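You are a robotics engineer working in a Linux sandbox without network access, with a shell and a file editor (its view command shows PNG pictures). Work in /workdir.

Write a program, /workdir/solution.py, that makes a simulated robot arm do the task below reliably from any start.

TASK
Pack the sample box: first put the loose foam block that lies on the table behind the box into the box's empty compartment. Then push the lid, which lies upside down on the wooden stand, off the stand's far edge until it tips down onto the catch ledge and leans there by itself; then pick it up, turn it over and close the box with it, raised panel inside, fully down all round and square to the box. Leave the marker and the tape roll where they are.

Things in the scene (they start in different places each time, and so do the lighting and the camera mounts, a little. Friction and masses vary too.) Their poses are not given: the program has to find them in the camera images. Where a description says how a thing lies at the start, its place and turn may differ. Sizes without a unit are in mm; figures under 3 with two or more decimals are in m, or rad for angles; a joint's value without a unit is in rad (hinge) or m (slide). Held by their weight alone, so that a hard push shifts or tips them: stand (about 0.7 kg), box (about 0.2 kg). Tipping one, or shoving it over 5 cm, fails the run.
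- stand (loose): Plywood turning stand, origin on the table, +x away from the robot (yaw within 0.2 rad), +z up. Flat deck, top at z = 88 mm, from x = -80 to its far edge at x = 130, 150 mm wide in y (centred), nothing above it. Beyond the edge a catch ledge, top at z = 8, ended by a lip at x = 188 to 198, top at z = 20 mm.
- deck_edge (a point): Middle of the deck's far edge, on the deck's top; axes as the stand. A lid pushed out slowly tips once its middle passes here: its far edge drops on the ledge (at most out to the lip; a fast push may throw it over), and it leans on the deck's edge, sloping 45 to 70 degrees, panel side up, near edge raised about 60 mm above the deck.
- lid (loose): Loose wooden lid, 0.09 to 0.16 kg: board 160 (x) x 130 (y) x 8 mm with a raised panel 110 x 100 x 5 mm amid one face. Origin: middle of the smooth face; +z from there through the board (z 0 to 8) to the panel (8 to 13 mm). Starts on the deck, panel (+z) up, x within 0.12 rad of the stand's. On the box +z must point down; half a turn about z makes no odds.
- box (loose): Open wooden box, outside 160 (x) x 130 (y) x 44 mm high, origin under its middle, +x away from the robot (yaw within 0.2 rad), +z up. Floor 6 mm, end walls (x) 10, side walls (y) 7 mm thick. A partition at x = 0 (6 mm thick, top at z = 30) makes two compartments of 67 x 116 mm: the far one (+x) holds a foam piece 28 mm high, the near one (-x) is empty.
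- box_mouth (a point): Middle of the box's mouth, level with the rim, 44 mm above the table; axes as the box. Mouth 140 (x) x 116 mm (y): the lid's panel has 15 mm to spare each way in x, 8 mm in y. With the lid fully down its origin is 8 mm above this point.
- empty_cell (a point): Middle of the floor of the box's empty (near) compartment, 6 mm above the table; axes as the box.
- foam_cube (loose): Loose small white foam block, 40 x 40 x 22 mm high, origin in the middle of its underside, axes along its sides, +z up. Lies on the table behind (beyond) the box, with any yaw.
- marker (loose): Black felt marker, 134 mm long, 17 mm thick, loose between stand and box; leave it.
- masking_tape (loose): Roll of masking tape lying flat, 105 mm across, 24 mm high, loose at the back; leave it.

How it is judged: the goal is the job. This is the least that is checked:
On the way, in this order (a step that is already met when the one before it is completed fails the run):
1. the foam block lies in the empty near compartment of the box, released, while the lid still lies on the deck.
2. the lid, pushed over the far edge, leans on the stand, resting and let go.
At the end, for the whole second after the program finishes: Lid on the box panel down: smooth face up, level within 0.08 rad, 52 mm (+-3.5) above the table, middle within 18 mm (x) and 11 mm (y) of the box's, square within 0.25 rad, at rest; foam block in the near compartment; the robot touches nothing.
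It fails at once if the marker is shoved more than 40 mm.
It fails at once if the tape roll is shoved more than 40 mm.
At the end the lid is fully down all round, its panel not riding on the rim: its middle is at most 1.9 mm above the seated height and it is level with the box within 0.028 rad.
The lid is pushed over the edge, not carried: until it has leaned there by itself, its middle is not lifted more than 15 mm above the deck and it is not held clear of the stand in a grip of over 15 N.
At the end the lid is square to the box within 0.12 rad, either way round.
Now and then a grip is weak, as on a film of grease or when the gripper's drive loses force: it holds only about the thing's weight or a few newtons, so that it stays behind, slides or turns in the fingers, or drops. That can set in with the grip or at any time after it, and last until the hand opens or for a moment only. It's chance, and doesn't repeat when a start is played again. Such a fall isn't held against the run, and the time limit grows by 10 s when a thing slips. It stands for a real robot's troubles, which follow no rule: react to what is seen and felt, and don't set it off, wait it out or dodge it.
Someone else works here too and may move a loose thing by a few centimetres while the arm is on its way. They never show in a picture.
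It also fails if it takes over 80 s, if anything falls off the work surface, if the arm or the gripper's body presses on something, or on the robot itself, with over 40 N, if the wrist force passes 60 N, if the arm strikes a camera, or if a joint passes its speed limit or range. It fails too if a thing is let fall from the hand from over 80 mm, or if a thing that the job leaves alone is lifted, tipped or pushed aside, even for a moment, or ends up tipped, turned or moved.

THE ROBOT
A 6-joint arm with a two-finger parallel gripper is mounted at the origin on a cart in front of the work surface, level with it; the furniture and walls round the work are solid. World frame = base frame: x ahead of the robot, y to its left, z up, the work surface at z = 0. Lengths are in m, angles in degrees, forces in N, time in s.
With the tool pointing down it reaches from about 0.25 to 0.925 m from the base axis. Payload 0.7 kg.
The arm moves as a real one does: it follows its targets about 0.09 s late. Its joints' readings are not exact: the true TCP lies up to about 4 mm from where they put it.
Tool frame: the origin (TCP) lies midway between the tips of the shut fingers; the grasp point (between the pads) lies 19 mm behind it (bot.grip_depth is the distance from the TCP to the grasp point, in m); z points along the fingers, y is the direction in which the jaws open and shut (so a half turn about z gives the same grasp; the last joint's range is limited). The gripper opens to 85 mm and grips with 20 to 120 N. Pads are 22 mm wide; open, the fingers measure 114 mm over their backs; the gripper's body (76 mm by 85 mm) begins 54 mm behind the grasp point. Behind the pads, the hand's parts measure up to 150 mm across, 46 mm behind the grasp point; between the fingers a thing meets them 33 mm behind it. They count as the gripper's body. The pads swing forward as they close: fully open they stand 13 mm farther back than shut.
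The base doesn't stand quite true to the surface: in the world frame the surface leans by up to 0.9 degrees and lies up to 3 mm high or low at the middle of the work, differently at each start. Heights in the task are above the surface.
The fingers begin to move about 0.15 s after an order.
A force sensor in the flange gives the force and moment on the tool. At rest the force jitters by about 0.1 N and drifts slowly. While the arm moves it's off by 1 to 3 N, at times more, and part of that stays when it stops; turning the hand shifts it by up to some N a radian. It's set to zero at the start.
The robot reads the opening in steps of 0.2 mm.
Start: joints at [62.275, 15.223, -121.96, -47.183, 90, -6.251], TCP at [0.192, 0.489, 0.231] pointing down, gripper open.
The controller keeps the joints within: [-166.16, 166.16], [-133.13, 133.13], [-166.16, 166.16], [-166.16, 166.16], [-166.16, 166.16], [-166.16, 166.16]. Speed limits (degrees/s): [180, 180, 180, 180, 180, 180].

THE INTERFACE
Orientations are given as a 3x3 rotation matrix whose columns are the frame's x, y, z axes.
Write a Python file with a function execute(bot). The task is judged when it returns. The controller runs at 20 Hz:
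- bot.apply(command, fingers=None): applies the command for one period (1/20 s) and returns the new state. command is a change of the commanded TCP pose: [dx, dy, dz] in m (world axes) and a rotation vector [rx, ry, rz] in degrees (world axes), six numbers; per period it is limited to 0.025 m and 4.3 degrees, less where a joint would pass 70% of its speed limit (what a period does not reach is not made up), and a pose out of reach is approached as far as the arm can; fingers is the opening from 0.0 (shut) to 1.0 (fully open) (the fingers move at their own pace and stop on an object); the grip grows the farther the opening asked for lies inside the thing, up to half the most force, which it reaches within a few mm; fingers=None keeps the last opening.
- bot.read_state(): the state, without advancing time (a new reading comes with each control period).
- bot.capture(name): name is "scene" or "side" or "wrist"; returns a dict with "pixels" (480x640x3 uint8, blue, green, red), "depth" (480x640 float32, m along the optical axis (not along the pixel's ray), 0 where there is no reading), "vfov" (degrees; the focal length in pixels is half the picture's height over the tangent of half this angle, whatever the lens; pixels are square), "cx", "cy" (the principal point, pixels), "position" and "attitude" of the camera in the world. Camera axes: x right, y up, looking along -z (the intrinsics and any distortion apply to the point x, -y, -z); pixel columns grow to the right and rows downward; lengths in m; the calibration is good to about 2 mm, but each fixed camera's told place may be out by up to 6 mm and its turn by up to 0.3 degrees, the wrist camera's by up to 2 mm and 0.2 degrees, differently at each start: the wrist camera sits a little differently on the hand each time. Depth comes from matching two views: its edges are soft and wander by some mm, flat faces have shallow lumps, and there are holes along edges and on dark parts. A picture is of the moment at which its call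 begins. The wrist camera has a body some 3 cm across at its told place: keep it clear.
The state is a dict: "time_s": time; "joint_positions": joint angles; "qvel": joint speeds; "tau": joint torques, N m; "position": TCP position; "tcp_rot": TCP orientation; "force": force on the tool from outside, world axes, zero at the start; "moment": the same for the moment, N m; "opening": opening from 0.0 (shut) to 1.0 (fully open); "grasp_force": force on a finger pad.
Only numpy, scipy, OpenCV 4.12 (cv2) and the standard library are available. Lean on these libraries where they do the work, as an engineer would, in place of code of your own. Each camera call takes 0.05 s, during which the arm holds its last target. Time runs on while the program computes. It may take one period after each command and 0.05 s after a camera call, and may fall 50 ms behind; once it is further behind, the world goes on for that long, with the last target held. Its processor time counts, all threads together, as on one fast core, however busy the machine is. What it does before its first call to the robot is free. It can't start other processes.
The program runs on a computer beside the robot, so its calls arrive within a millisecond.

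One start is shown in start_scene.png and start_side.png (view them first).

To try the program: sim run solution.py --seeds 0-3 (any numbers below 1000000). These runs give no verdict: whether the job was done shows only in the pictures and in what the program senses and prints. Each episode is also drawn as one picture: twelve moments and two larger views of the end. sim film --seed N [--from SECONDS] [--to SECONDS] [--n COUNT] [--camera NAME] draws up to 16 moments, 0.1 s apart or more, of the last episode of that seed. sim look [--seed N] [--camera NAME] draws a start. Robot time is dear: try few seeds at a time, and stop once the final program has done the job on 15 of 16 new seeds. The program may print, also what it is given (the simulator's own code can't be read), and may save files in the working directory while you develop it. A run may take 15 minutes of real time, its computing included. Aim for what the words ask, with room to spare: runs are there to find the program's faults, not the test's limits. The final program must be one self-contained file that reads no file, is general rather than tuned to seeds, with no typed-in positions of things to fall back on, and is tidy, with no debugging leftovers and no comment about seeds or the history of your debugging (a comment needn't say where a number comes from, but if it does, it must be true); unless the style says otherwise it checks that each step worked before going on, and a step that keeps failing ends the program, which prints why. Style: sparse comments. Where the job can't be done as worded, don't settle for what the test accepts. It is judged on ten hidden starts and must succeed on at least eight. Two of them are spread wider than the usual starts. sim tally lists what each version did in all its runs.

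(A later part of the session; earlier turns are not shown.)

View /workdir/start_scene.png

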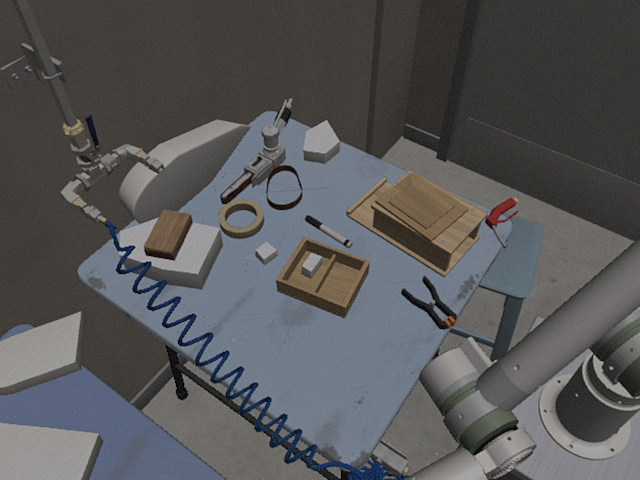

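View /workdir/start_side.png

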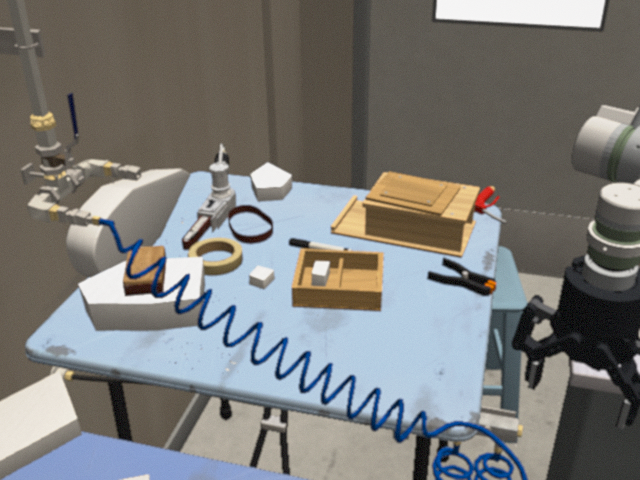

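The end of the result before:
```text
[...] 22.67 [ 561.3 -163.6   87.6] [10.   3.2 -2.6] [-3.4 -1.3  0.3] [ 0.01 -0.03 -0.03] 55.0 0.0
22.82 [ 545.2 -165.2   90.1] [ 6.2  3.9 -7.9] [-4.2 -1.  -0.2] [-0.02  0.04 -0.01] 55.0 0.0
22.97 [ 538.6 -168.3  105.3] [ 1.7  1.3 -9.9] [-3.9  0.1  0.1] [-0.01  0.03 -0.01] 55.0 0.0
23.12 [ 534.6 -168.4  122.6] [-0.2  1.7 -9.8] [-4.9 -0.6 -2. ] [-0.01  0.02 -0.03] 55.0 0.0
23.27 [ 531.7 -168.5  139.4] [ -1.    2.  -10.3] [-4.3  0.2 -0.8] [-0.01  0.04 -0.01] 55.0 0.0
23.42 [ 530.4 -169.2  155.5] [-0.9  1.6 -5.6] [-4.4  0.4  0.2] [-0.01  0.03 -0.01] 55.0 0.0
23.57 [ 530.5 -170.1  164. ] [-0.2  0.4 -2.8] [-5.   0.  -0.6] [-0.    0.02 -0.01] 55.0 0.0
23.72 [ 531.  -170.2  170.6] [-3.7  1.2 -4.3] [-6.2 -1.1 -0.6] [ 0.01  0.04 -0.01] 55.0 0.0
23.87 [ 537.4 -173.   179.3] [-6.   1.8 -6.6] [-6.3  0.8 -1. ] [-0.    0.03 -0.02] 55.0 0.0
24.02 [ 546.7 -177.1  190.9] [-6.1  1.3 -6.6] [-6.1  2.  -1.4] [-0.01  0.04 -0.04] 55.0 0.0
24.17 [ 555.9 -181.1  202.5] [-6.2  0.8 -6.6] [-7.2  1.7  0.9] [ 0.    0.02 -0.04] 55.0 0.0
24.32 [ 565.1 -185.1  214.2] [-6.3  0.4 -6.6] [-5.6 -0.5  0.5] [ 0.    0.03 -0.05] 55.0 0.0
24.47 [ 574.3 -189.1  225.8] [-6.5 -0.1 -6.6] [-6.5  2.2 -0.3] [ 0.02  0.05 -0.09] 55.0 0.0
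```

```bash
cd /workdir; sim film --seed 1 --from 27.5 --to 37.5 --n 16 --camera side; sim film --seed 1 --from 18 --to 23.5 --n 12 --camera wrist; python3 -c "
exec(open('lib.py').read())
S,L=load('r60807');trace(L,27.6,37.5,3)
def dp(c): 
    h=cv2.applyColorMap(np.clip((c['depth']-.1)/.3*255,0,255).astype('u1'),cv2.COLORMAP_TURBO);h[c['depth']==0]=0;return h
r=[]
for i in (8,9,10,11):
    x=S[i];lid=relative(x[4],P(x[2]))@np.linalg.inv(LID_GRIP)
    r.append(np.hstack([x[1]['pixels'],draw(x[1],x[4],[(LID,lid if i in(9,10) else None),(BOX,S[10][3]['box'])],1),dp(x[1])]))
cv2.imwrite('d/a.png',np.vstack(r))"
```

View /workdir/d/a.png

```text
picture: /workdir/pics/part_1_1.png
picture: /workdir/pics/part_2_1.png
27.62 [ 614.  -151.8  146.1] [-3.1 -0.3  5. ] [-8.6  6.  -2. ] [ 0.01  0.46 -0.13] 35.9 0.0
27.77 [ 620.  -150.6  137.6] [-3.1 -0.3  5. ] [-9.3  5.7 -3. ] [ 0.01  0.44 -0.13] 35.9 0.0
27.92 [ 625.9 -149.4  129.2] [-2.8 -0.3  4.5] [-9.6  5.6 -3. ] [ 0.01  0.45 -0.13] 35.9 0.0
28.07 [ 630.5 -148.4  122.4] [-1.2  0.1  1.9] [-8.1  5.3 -3.1] [ 0.01  0.44 -0.12] 35.9 0.0
28.22 [ 632.1 -148.1  120.2] [0.1 0.4 0.2] [-8.3  6.3 -3.4] [ 0.02  0.45 -0.11] 35.9 0.0
28.37 [ 632.2 -148.1  120.3] [0.1 0.4 0.2] [-8.1  5.5 -3.3] [ 0.02  0.44 -0.13] 22.8 0.0
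28.52 [ 632.3 -148.2  120.5] [0.2 0.2 0.5] [-11.    5.2  -0.9] [ 0.07  0.76 -0.07] 11.0 58.7
28.67 [ 632.3 -148.2  120.5] [ 0.2  0.2 -1.1] [-11.4   5.5  -1.5] [ 0.07  0.79 -0.08] 11.0 58.7
28.82 [ 632.1 -148.2  123.7] [  5.9   1.5 -10.7] [-7.3  5.8 -6.1] [-0.06  0.63 -0.16] 11.0 58.6
28.97 [ 621.9 -147.5  142.3] [ 11.8   5.3 -14.6] [-8.4  5.7 -5. ] [-0.01  0.66 -0.12] 11.0 58.6
29.12 [ 605.4 -151.   167.1] [ 12.2   5.2 -13.7] [-7.4  6.1 -5.4] [-0.02  0.65 -0.11] 11.0 58.6
29.27 [ 588.5 -154.6  191.4] [ 12.3   5.  -13.4] [-8.6  5.3 -6.3] [-0.01  0.66 -0.1 ] 11.0 58.6
29.42 [ 573.9 -158.3  208.2] [ 1.7  3.  -5. ] [-8.4  6.4 -3.9] [-0.01  0.62 -0.1 ] 11.0 58.7
29.57 [ 570.6 -161.8  212.6] [-1.3  0.8 -4.9] [-7.2  5.7 -4.6] [ 0.    0.53 -0.11] 11.0 58.5
29.72 [ 570.4 -163.1  217.5] [-1.2  0.9 -4.6] [-8.5  5.9 -3.1] [ 0.01  0.41 -0.14] 11.0 58.6
29.87 [ 570.  -164.4  222.2] [-1.2  1.  -4.6] [-7.2  6.9 -0.8] [ 0.01  0.25 -0.14] 11.0 58.6
30.02 [ 569.6 -165.8  227.2] [-1.1  0.9 -4.2] [-7.   6.1 -2.3] [ 0.03  0.1  -0.14] 11.0 58.7
30.17 [ 568.9 -167.1  232.6] [0.1 0.1 5. ] [-7.3  6.2 -1.4] [ 0.05 -0.05 -0.13] 11.0 58.8
30.32 [ 566.7 -167.2  229.4] [0.  0.3 5.5] [-5.7  6.5 -0.4] [ 0.07 -0.22 -0.14] 11.0 58.9
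30.47 [ 566.1 -167.5  223.3] [-1.2 -0.2 10.9] [-4.7  5.7  0.7] [ 0.07 -0.37 -0.11] 11.0 59.0
30.62 [ 567.  -167.2  210.9] [-1.3 -0.1 10.8] [-4.2  5.3  2.7] [ 0.1  -0.57 -0.1 ] 11.0 59.1
30.77 [ 569.  -166.9  197.7] [-2.6 -0.5 14.9] [-7.2  6.8  1. ] [ 0.08 -0.67 -0.09] 11.0 59.2
30.92 [ 573.2 -166.1  179. ] [-2.4 -0.5 14.6] [-0.6  5.7 -0.1] [ 0.13 -0.84 -0.07] 11.0 59.3
31.07 [ 576.9 -165.3  160.8] [-1.2 -0.2  8. ] [-0.8  7.4  0.2] [ 0.13 -0.98 -0.04] 11.0 59.4
31.22 [ 578.4 -164.8  151.1] [-0.3 -1.9  1.1] [-1.2  6.9  0. ] [ 0.13 -1.01 -0.02] 11.0 59.4
31.37 [ 578.8 -157.5  150.4] [  0.7 -12.8   0.3] [-1.2  6.8  2. ] [ 0.09 -0.92  0.04] 11.0 59.4
31.52 [ 578.6 -130.9  149.8] [  1.8 -20.6  -0.2] [-1.8  7.5 -0.1] [ 0.12 -0.95 -0.01] 11.0 59.5
31.67 [577.3 -93.9 150.2] [  1.7 -20.    0.1] [ 0.1  5.9 -2. ] [ 0.11 -0.95 -0.04] 11.0 59.5
31.82 [576.2 -57.2 150.2] [  1.9 -19.7   0.1] [-1.9  6.5  1.3] [ 0.08 -0.95 -0.05] 11.0 59.5
31.97 [575.3 -20.8 149.9] [  2.3 -19.7  -0.1] [-1.9  7.7 -0.5] [ 0.05 -0.96 -0.06] 11.0 59.5
32.12 [573.3  15.7 150. ] [  1.6 -19.6  -0. ] [-0.3  6.3 -1.6] [ 0.04 -0.96 -0.05] 11.0 59.5
32.27 [570.4  52.1 151.2] [  0.  -19.6   1.1] [-2.9  6.6  0.6] [ 0.02 -0.98 -0.06] 11.0 59.5
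32.42 [569.6  88.5 153.4] [  0.5 -19.6   3.3] [-1.7  7.9 -0.6] [-0.01 -0.95 -0.06] 11.0 59.5
32.57 [568.3 124.8 153.5] [  0.4 -19.6   3.4] [-0.5  6.  -0.2] [-0.01 -0.95 -0.06] 11.0 59.5
32.72 [567.  161.2 153.6] [  0.4 -19.7   3.5] [-0.9  5.5  1. ] [-0.05 -0.95 -0.05] 11.0 59.6
32.87 [565.7 197.4 153.5] [  0.3 -13.2  10. ] [-0.6  8.2  3. ] [-0.02 -0.84 -0.15] 11.0 59.6
33.02 [566.3 212.8 135.8] [ 1.3  2.1 16.6] [-1.4  8.2  2. ] [-0.05 -0.97 -0.12] 11.0 59.5
33.17 [564.4 212.6 115.7] [-0.5  1.9  2.6] [-1.4  7.7 -0.1] [-0.08 -1.06 -0.06] 11.0 59.5
33.47 [564.6 212.5 113.3] [-0.4  1.7 -0.6] [-0.6  7.   1.5] [-0.06 -0.87 -0.07] 11.0 59.5
33.62 [564.1 211.6 111.4] [-1.1  0.5 -4.8] [-0.7  7.  -0.1] [-0.08 -1.   -0.05] 11.0 59.5
33.77 [565.1 211.7 116.2] [-0.2  0.3 -1.1] [ 0.6  6.8 -0.9] [-0.06 -0.94 -0.04] 11.0 59.6
33.92 [565.6 211.8 117.7] [0.3 0.3 3.2] [-1.7  6.6 -0. ] [-0.07 -0.95 -0.07] 11.0 59.6
34.07 [566.1 211.8 115.9] [1.  0.4 6.8] [-0.6  6.   0.6] [-0.06 -0.9  -0.06] 11.0 59.6
34.22 [565.9 211.8 109.5] [0.8 0.4 6.1] [-1.4  6.1  0.4] [-0.09 -0.93 -0.06] 11.0 59.6
34.37 [565.4 211.7 102.1] [0.4 0.2 4.2] [-1.1  5.9  0.9] [-0.08 -0.94 -0.06] 11.0 59.6
34.52 [565.1 211.6  96.9] [0.1 0.2 1.9] [-0.1  6.6  0.7] [-0.08 -0.95 -0.06] 11.0 59.6
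34.67 [565.1 211.7  95.2] [0.1 0.2 0.5] [-1.1  6.8  0.8] [-0.1  -0.94 -0.06] 11.0 59.6
34.82 [565.1 211.7  95.2] [0.1 0.3 0.5] [-1.1  6.6  1.4] [-0.07 -0.75 -0.07] 24.4 0.5
34.97 [565.1 211.7  95.2] [0.1 0.3 0.5] [-0.8  6.5  1.3] [-0.06 -0.77 -0.05] 45.3 0.5
35.12 [565.1 211.7  95.2] [0.1 0.3 0.5] [-0.9  6.5  1.4] [-0.07 -0.73 -0.06] 46.0 0.4
35.27 [565.2 211.7  94.3] [0.1 0.3 0.7] [-0.4  6.4  1.4] [-0.06 -0.73 -0.05] 46.0 0.4
35.42 [564.5 211.5  87.3] [-1.1  0.1 -1.5] [0.1 8.1 1.6] [-0.07 -0.76 -0.07] 46.0 0.4
35.57 [565.4 210.6  81.3] [-1.  -0.8 -0.4] [-1.9  6.5  1.3] [-0.06 -0.68 -0.09] 46.0 0.3
35.72 [566.6 209.5  74.9] [-0.5 -1.9  0.3] [-2.2  6.9  2.9] [-0.07 -0.63 -0.1 ] 46.0 0.3
35.87 [567.7 208.1  68.1] [-2.2 -3.2 -1.5] [-2.5  7.3  1.3] [-0.07 -0.62 -0.1 ] 46.0 0.3
36.02 [572.1 208.   68.6] [-5.2 -3.  -0.7] [-3.   5.9  0.5] [-0.08 -0.62 -0.06] 46.0 0.3
36.17 [581.4 209.3  70.5] [-3.3 -1.5  1.5] [-3.2  7.1  0.5] [-0.06 -0.6  -0.1 ] 46.0 0.3
36.32 [588.3 210.2  69.6] [-3.7 -0.3  0.9] [-2.5  6.1  0.6] [-0.08 -0.62 -0.09] 46.0 0.3
36.47 [595.3 211.2  69.1] [-4.   0.9  0.7] [-3.2  5.9  2.4] [-0.06 -0.53 -0.1 ] 46.0 0.0
36.62 [602.3 212.2  68.8] [-2.9  2.  -1.2] [-2.9  6.7  1.7] [-0.06 -0.54 -0.1 ] 46.0 0.0
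36.77 [604.9 212.5  72.1] [-1.8  2.4 -5.2] [-1.3  7.   1.5] [-0.05 -0.54 -0.08] 46.0 0.0
36.92 [605.6 212.3  77.1] [-2.6  2.3 -7. ] [-2.8  6.   1.4] [-0.05 -0.53 -0.09] 46.0 0.0
37.07 [608.1 211.3  84.7] [-0.9  1.2 -3. ] [-2.5  7.   2.1] [-0.07 -0.51 -0.08] 46.0 0.0
37.22 [608.7 210.5  89.1] [-0.4  0.4 -7.4] [-2.   6.2  0.6] [-0.06 -0.57 -0.08] 46.0 0.0
37.37 [608.3 210.3 108.1] [ -1.   -0.5 -22.1] [-1.9  9.5  1. ] [-0.05 -0.59 -0.09] 46.0 0.0
```

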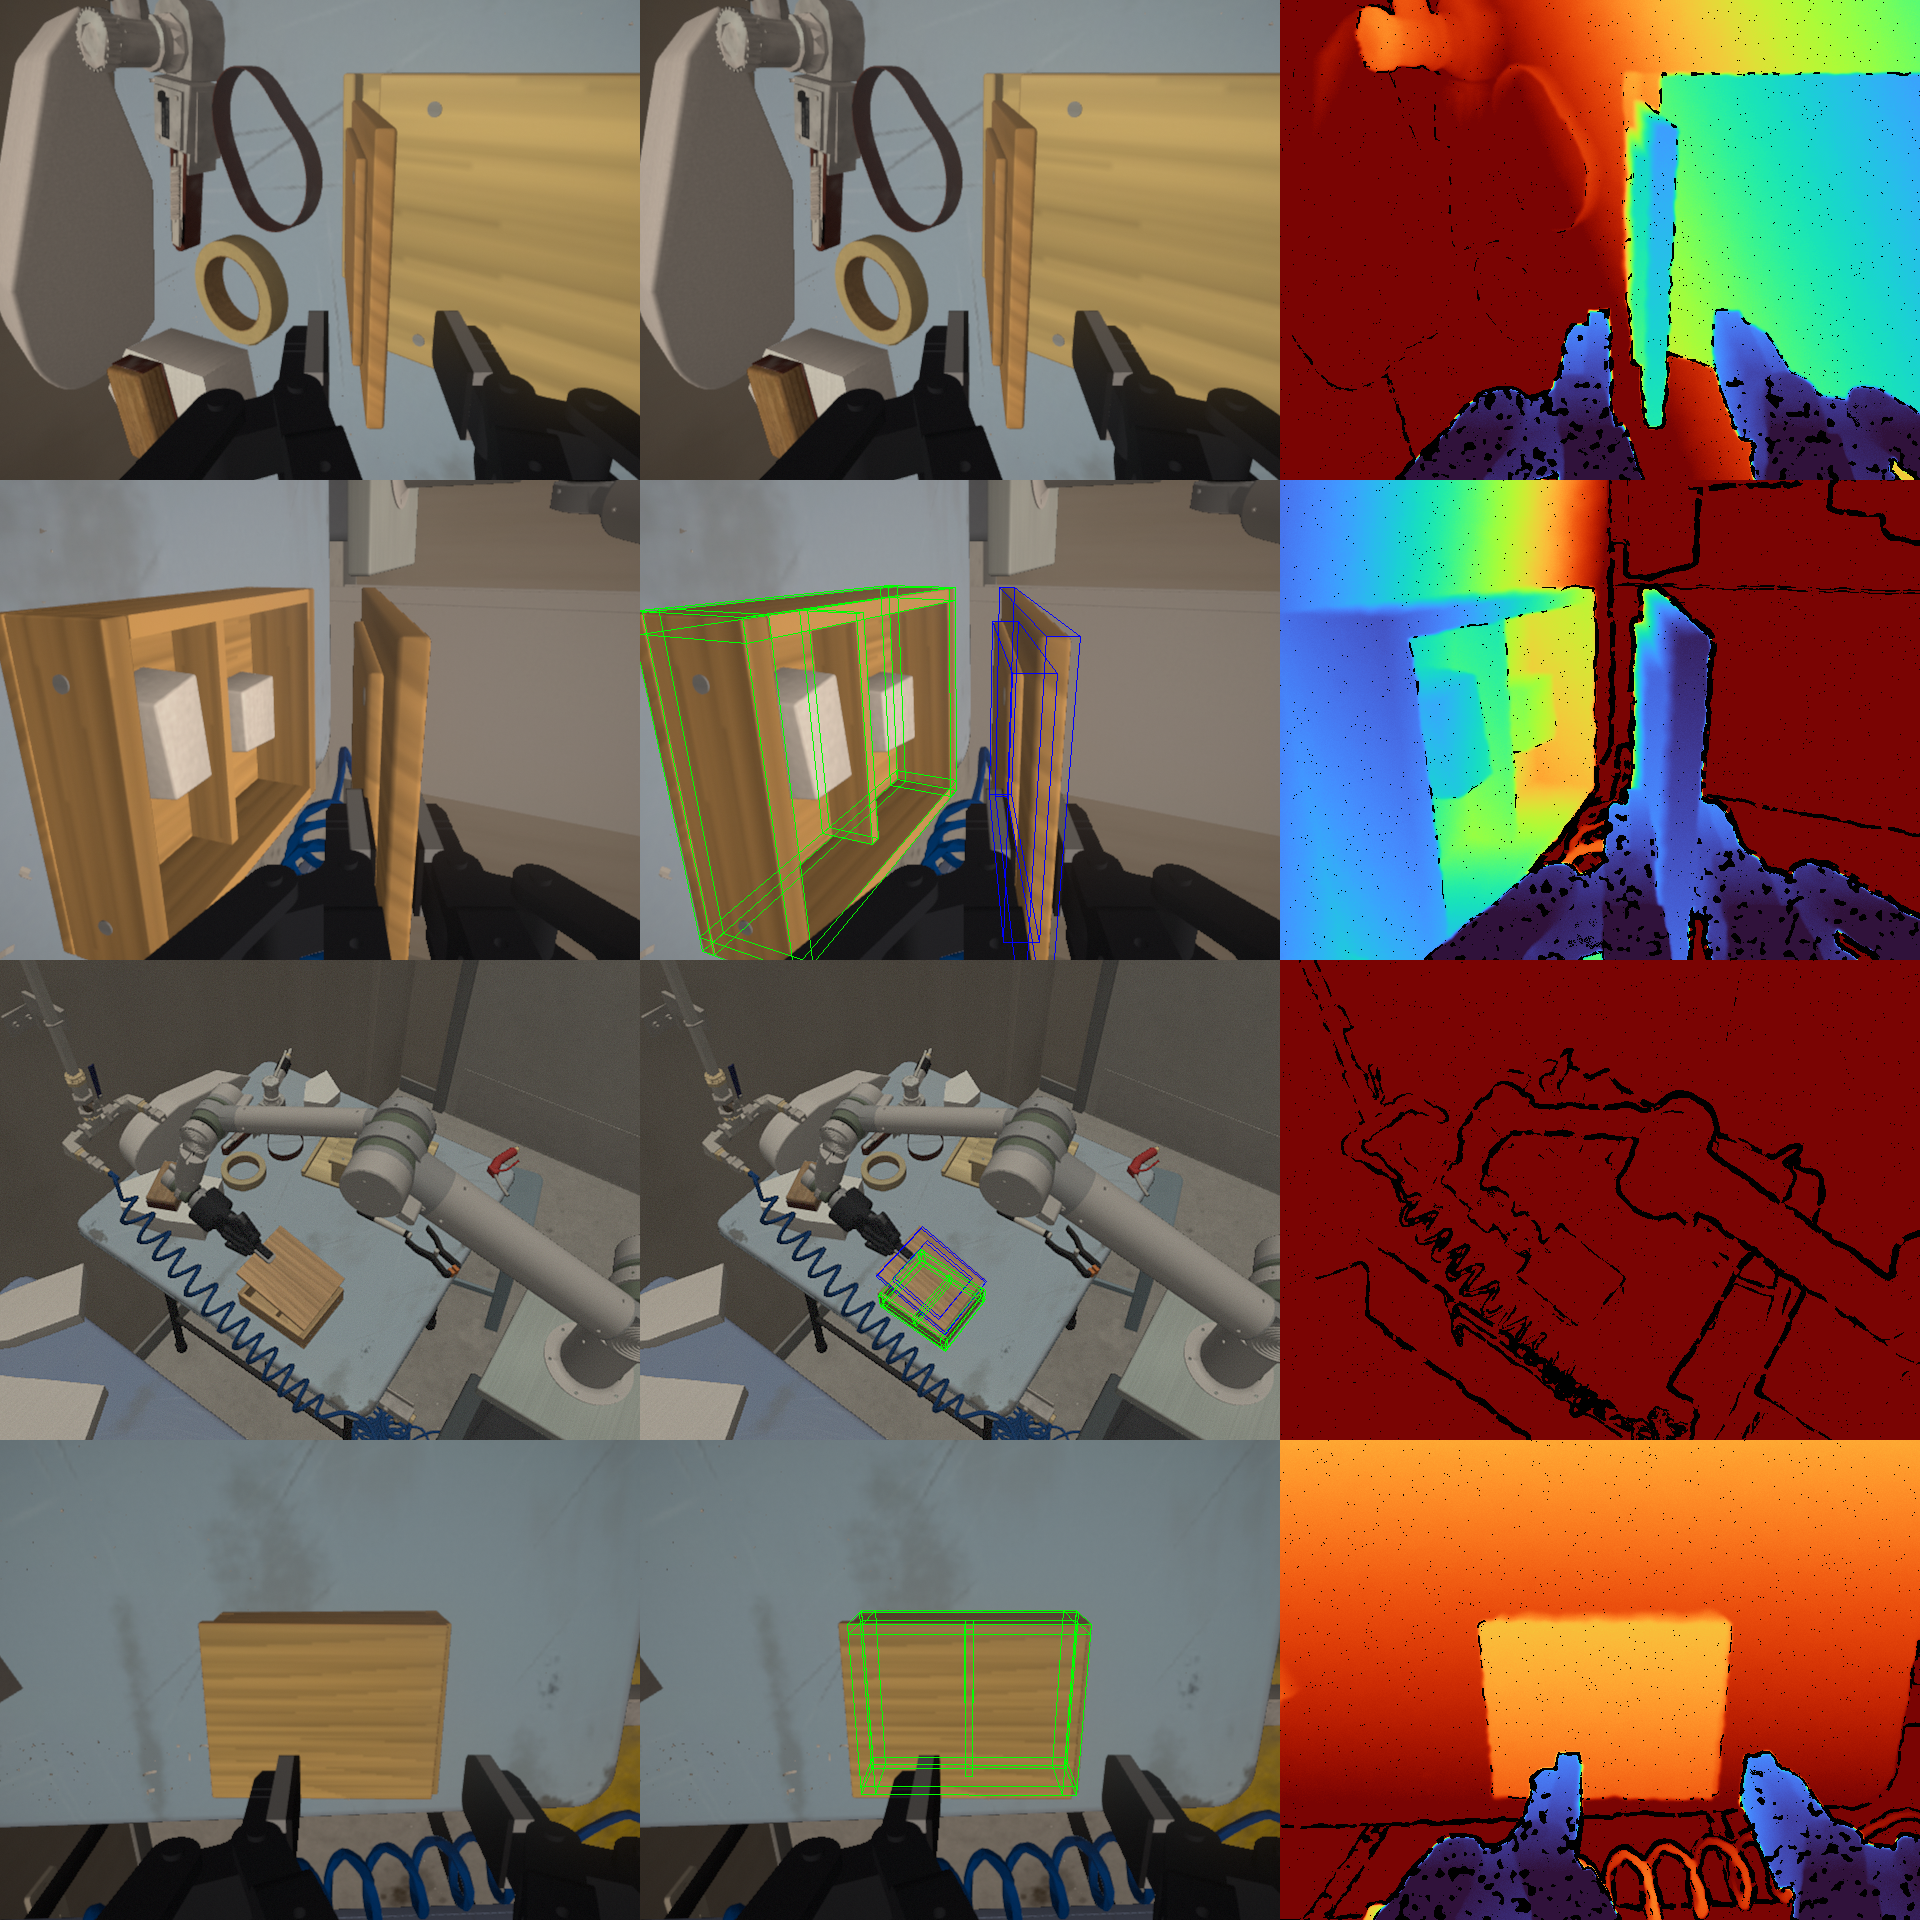

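```bash
cd /workdir; sim film --seed 1 --from 22.2 --to 23.3 --n 12 --camera side
cat > tip.py <<'E'
import numpy as np
def sim(d,mu,v=0):
    x,z,th,vx,vz,w=d,.0047,0,v,0,0;I=(.16**2/12*.75+.11**2/12*.25);dt=2e-5;st=0
    while 1:
        c,s=np.cos(th),np.sin(th);t=np.array([c,-s]);n=np.array([s,c]);r=np.array([-x,-z])
        pen=r@n+.0047;vp=np.array([vx+w*r[1],vz-w*r[0]]);N=max(0,2e5*pen-600*(vp@n)) if pen>0 else 0
        F=N*n-t*mu*N*np.tanh(vp@t/1e-3)
        vx+=F[0]*dt;vz+=(F[1]-9.81)*dt;w+=(r[1]*F[0]-r[0]*F[1])/I*dt;x+=vx*dt;z+=vz*dt;th+=w*dt
        f=np.array([x,z])+.08*t-.0047*n
        if f[1]<-.068 and not st: st=f[0]
        if f[1]<-.08: return round(130+st*1e3),round(130+f[0]*1e3),round(np.degrees(th))
for mu in(.25,.4,.6):print(mu,[(d,sim(d/1e3,mu)) for d in(.5,2,6,12,20)])
E
python3 tip.py
```

View /workdir/pics/part_3_1.png

View /workdir/pics/part_1_1.png

```text
picture: /workdir/pics/part_3_1.png
0.25 [(0.5, (203, 202, 48)), (2, (199, 196, 50)), (6, (196, 191, 53)), (12, (200, 194, 51)), (20, (210, 203, 48))]
0.4 [(0.5, (193, 191, 53)), (2, (191, 186, 55)), (6, (191, 184, 56)), (12, (197, 189, 54)), (20, (207, 200, 49))]
0.6 [(0.5, (184, 179, 58)), (2, (183, 176, 60)), (6, (186, 177, 60)), (12, (194, 184, 56)), (20, (206, 196, 50))]
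```

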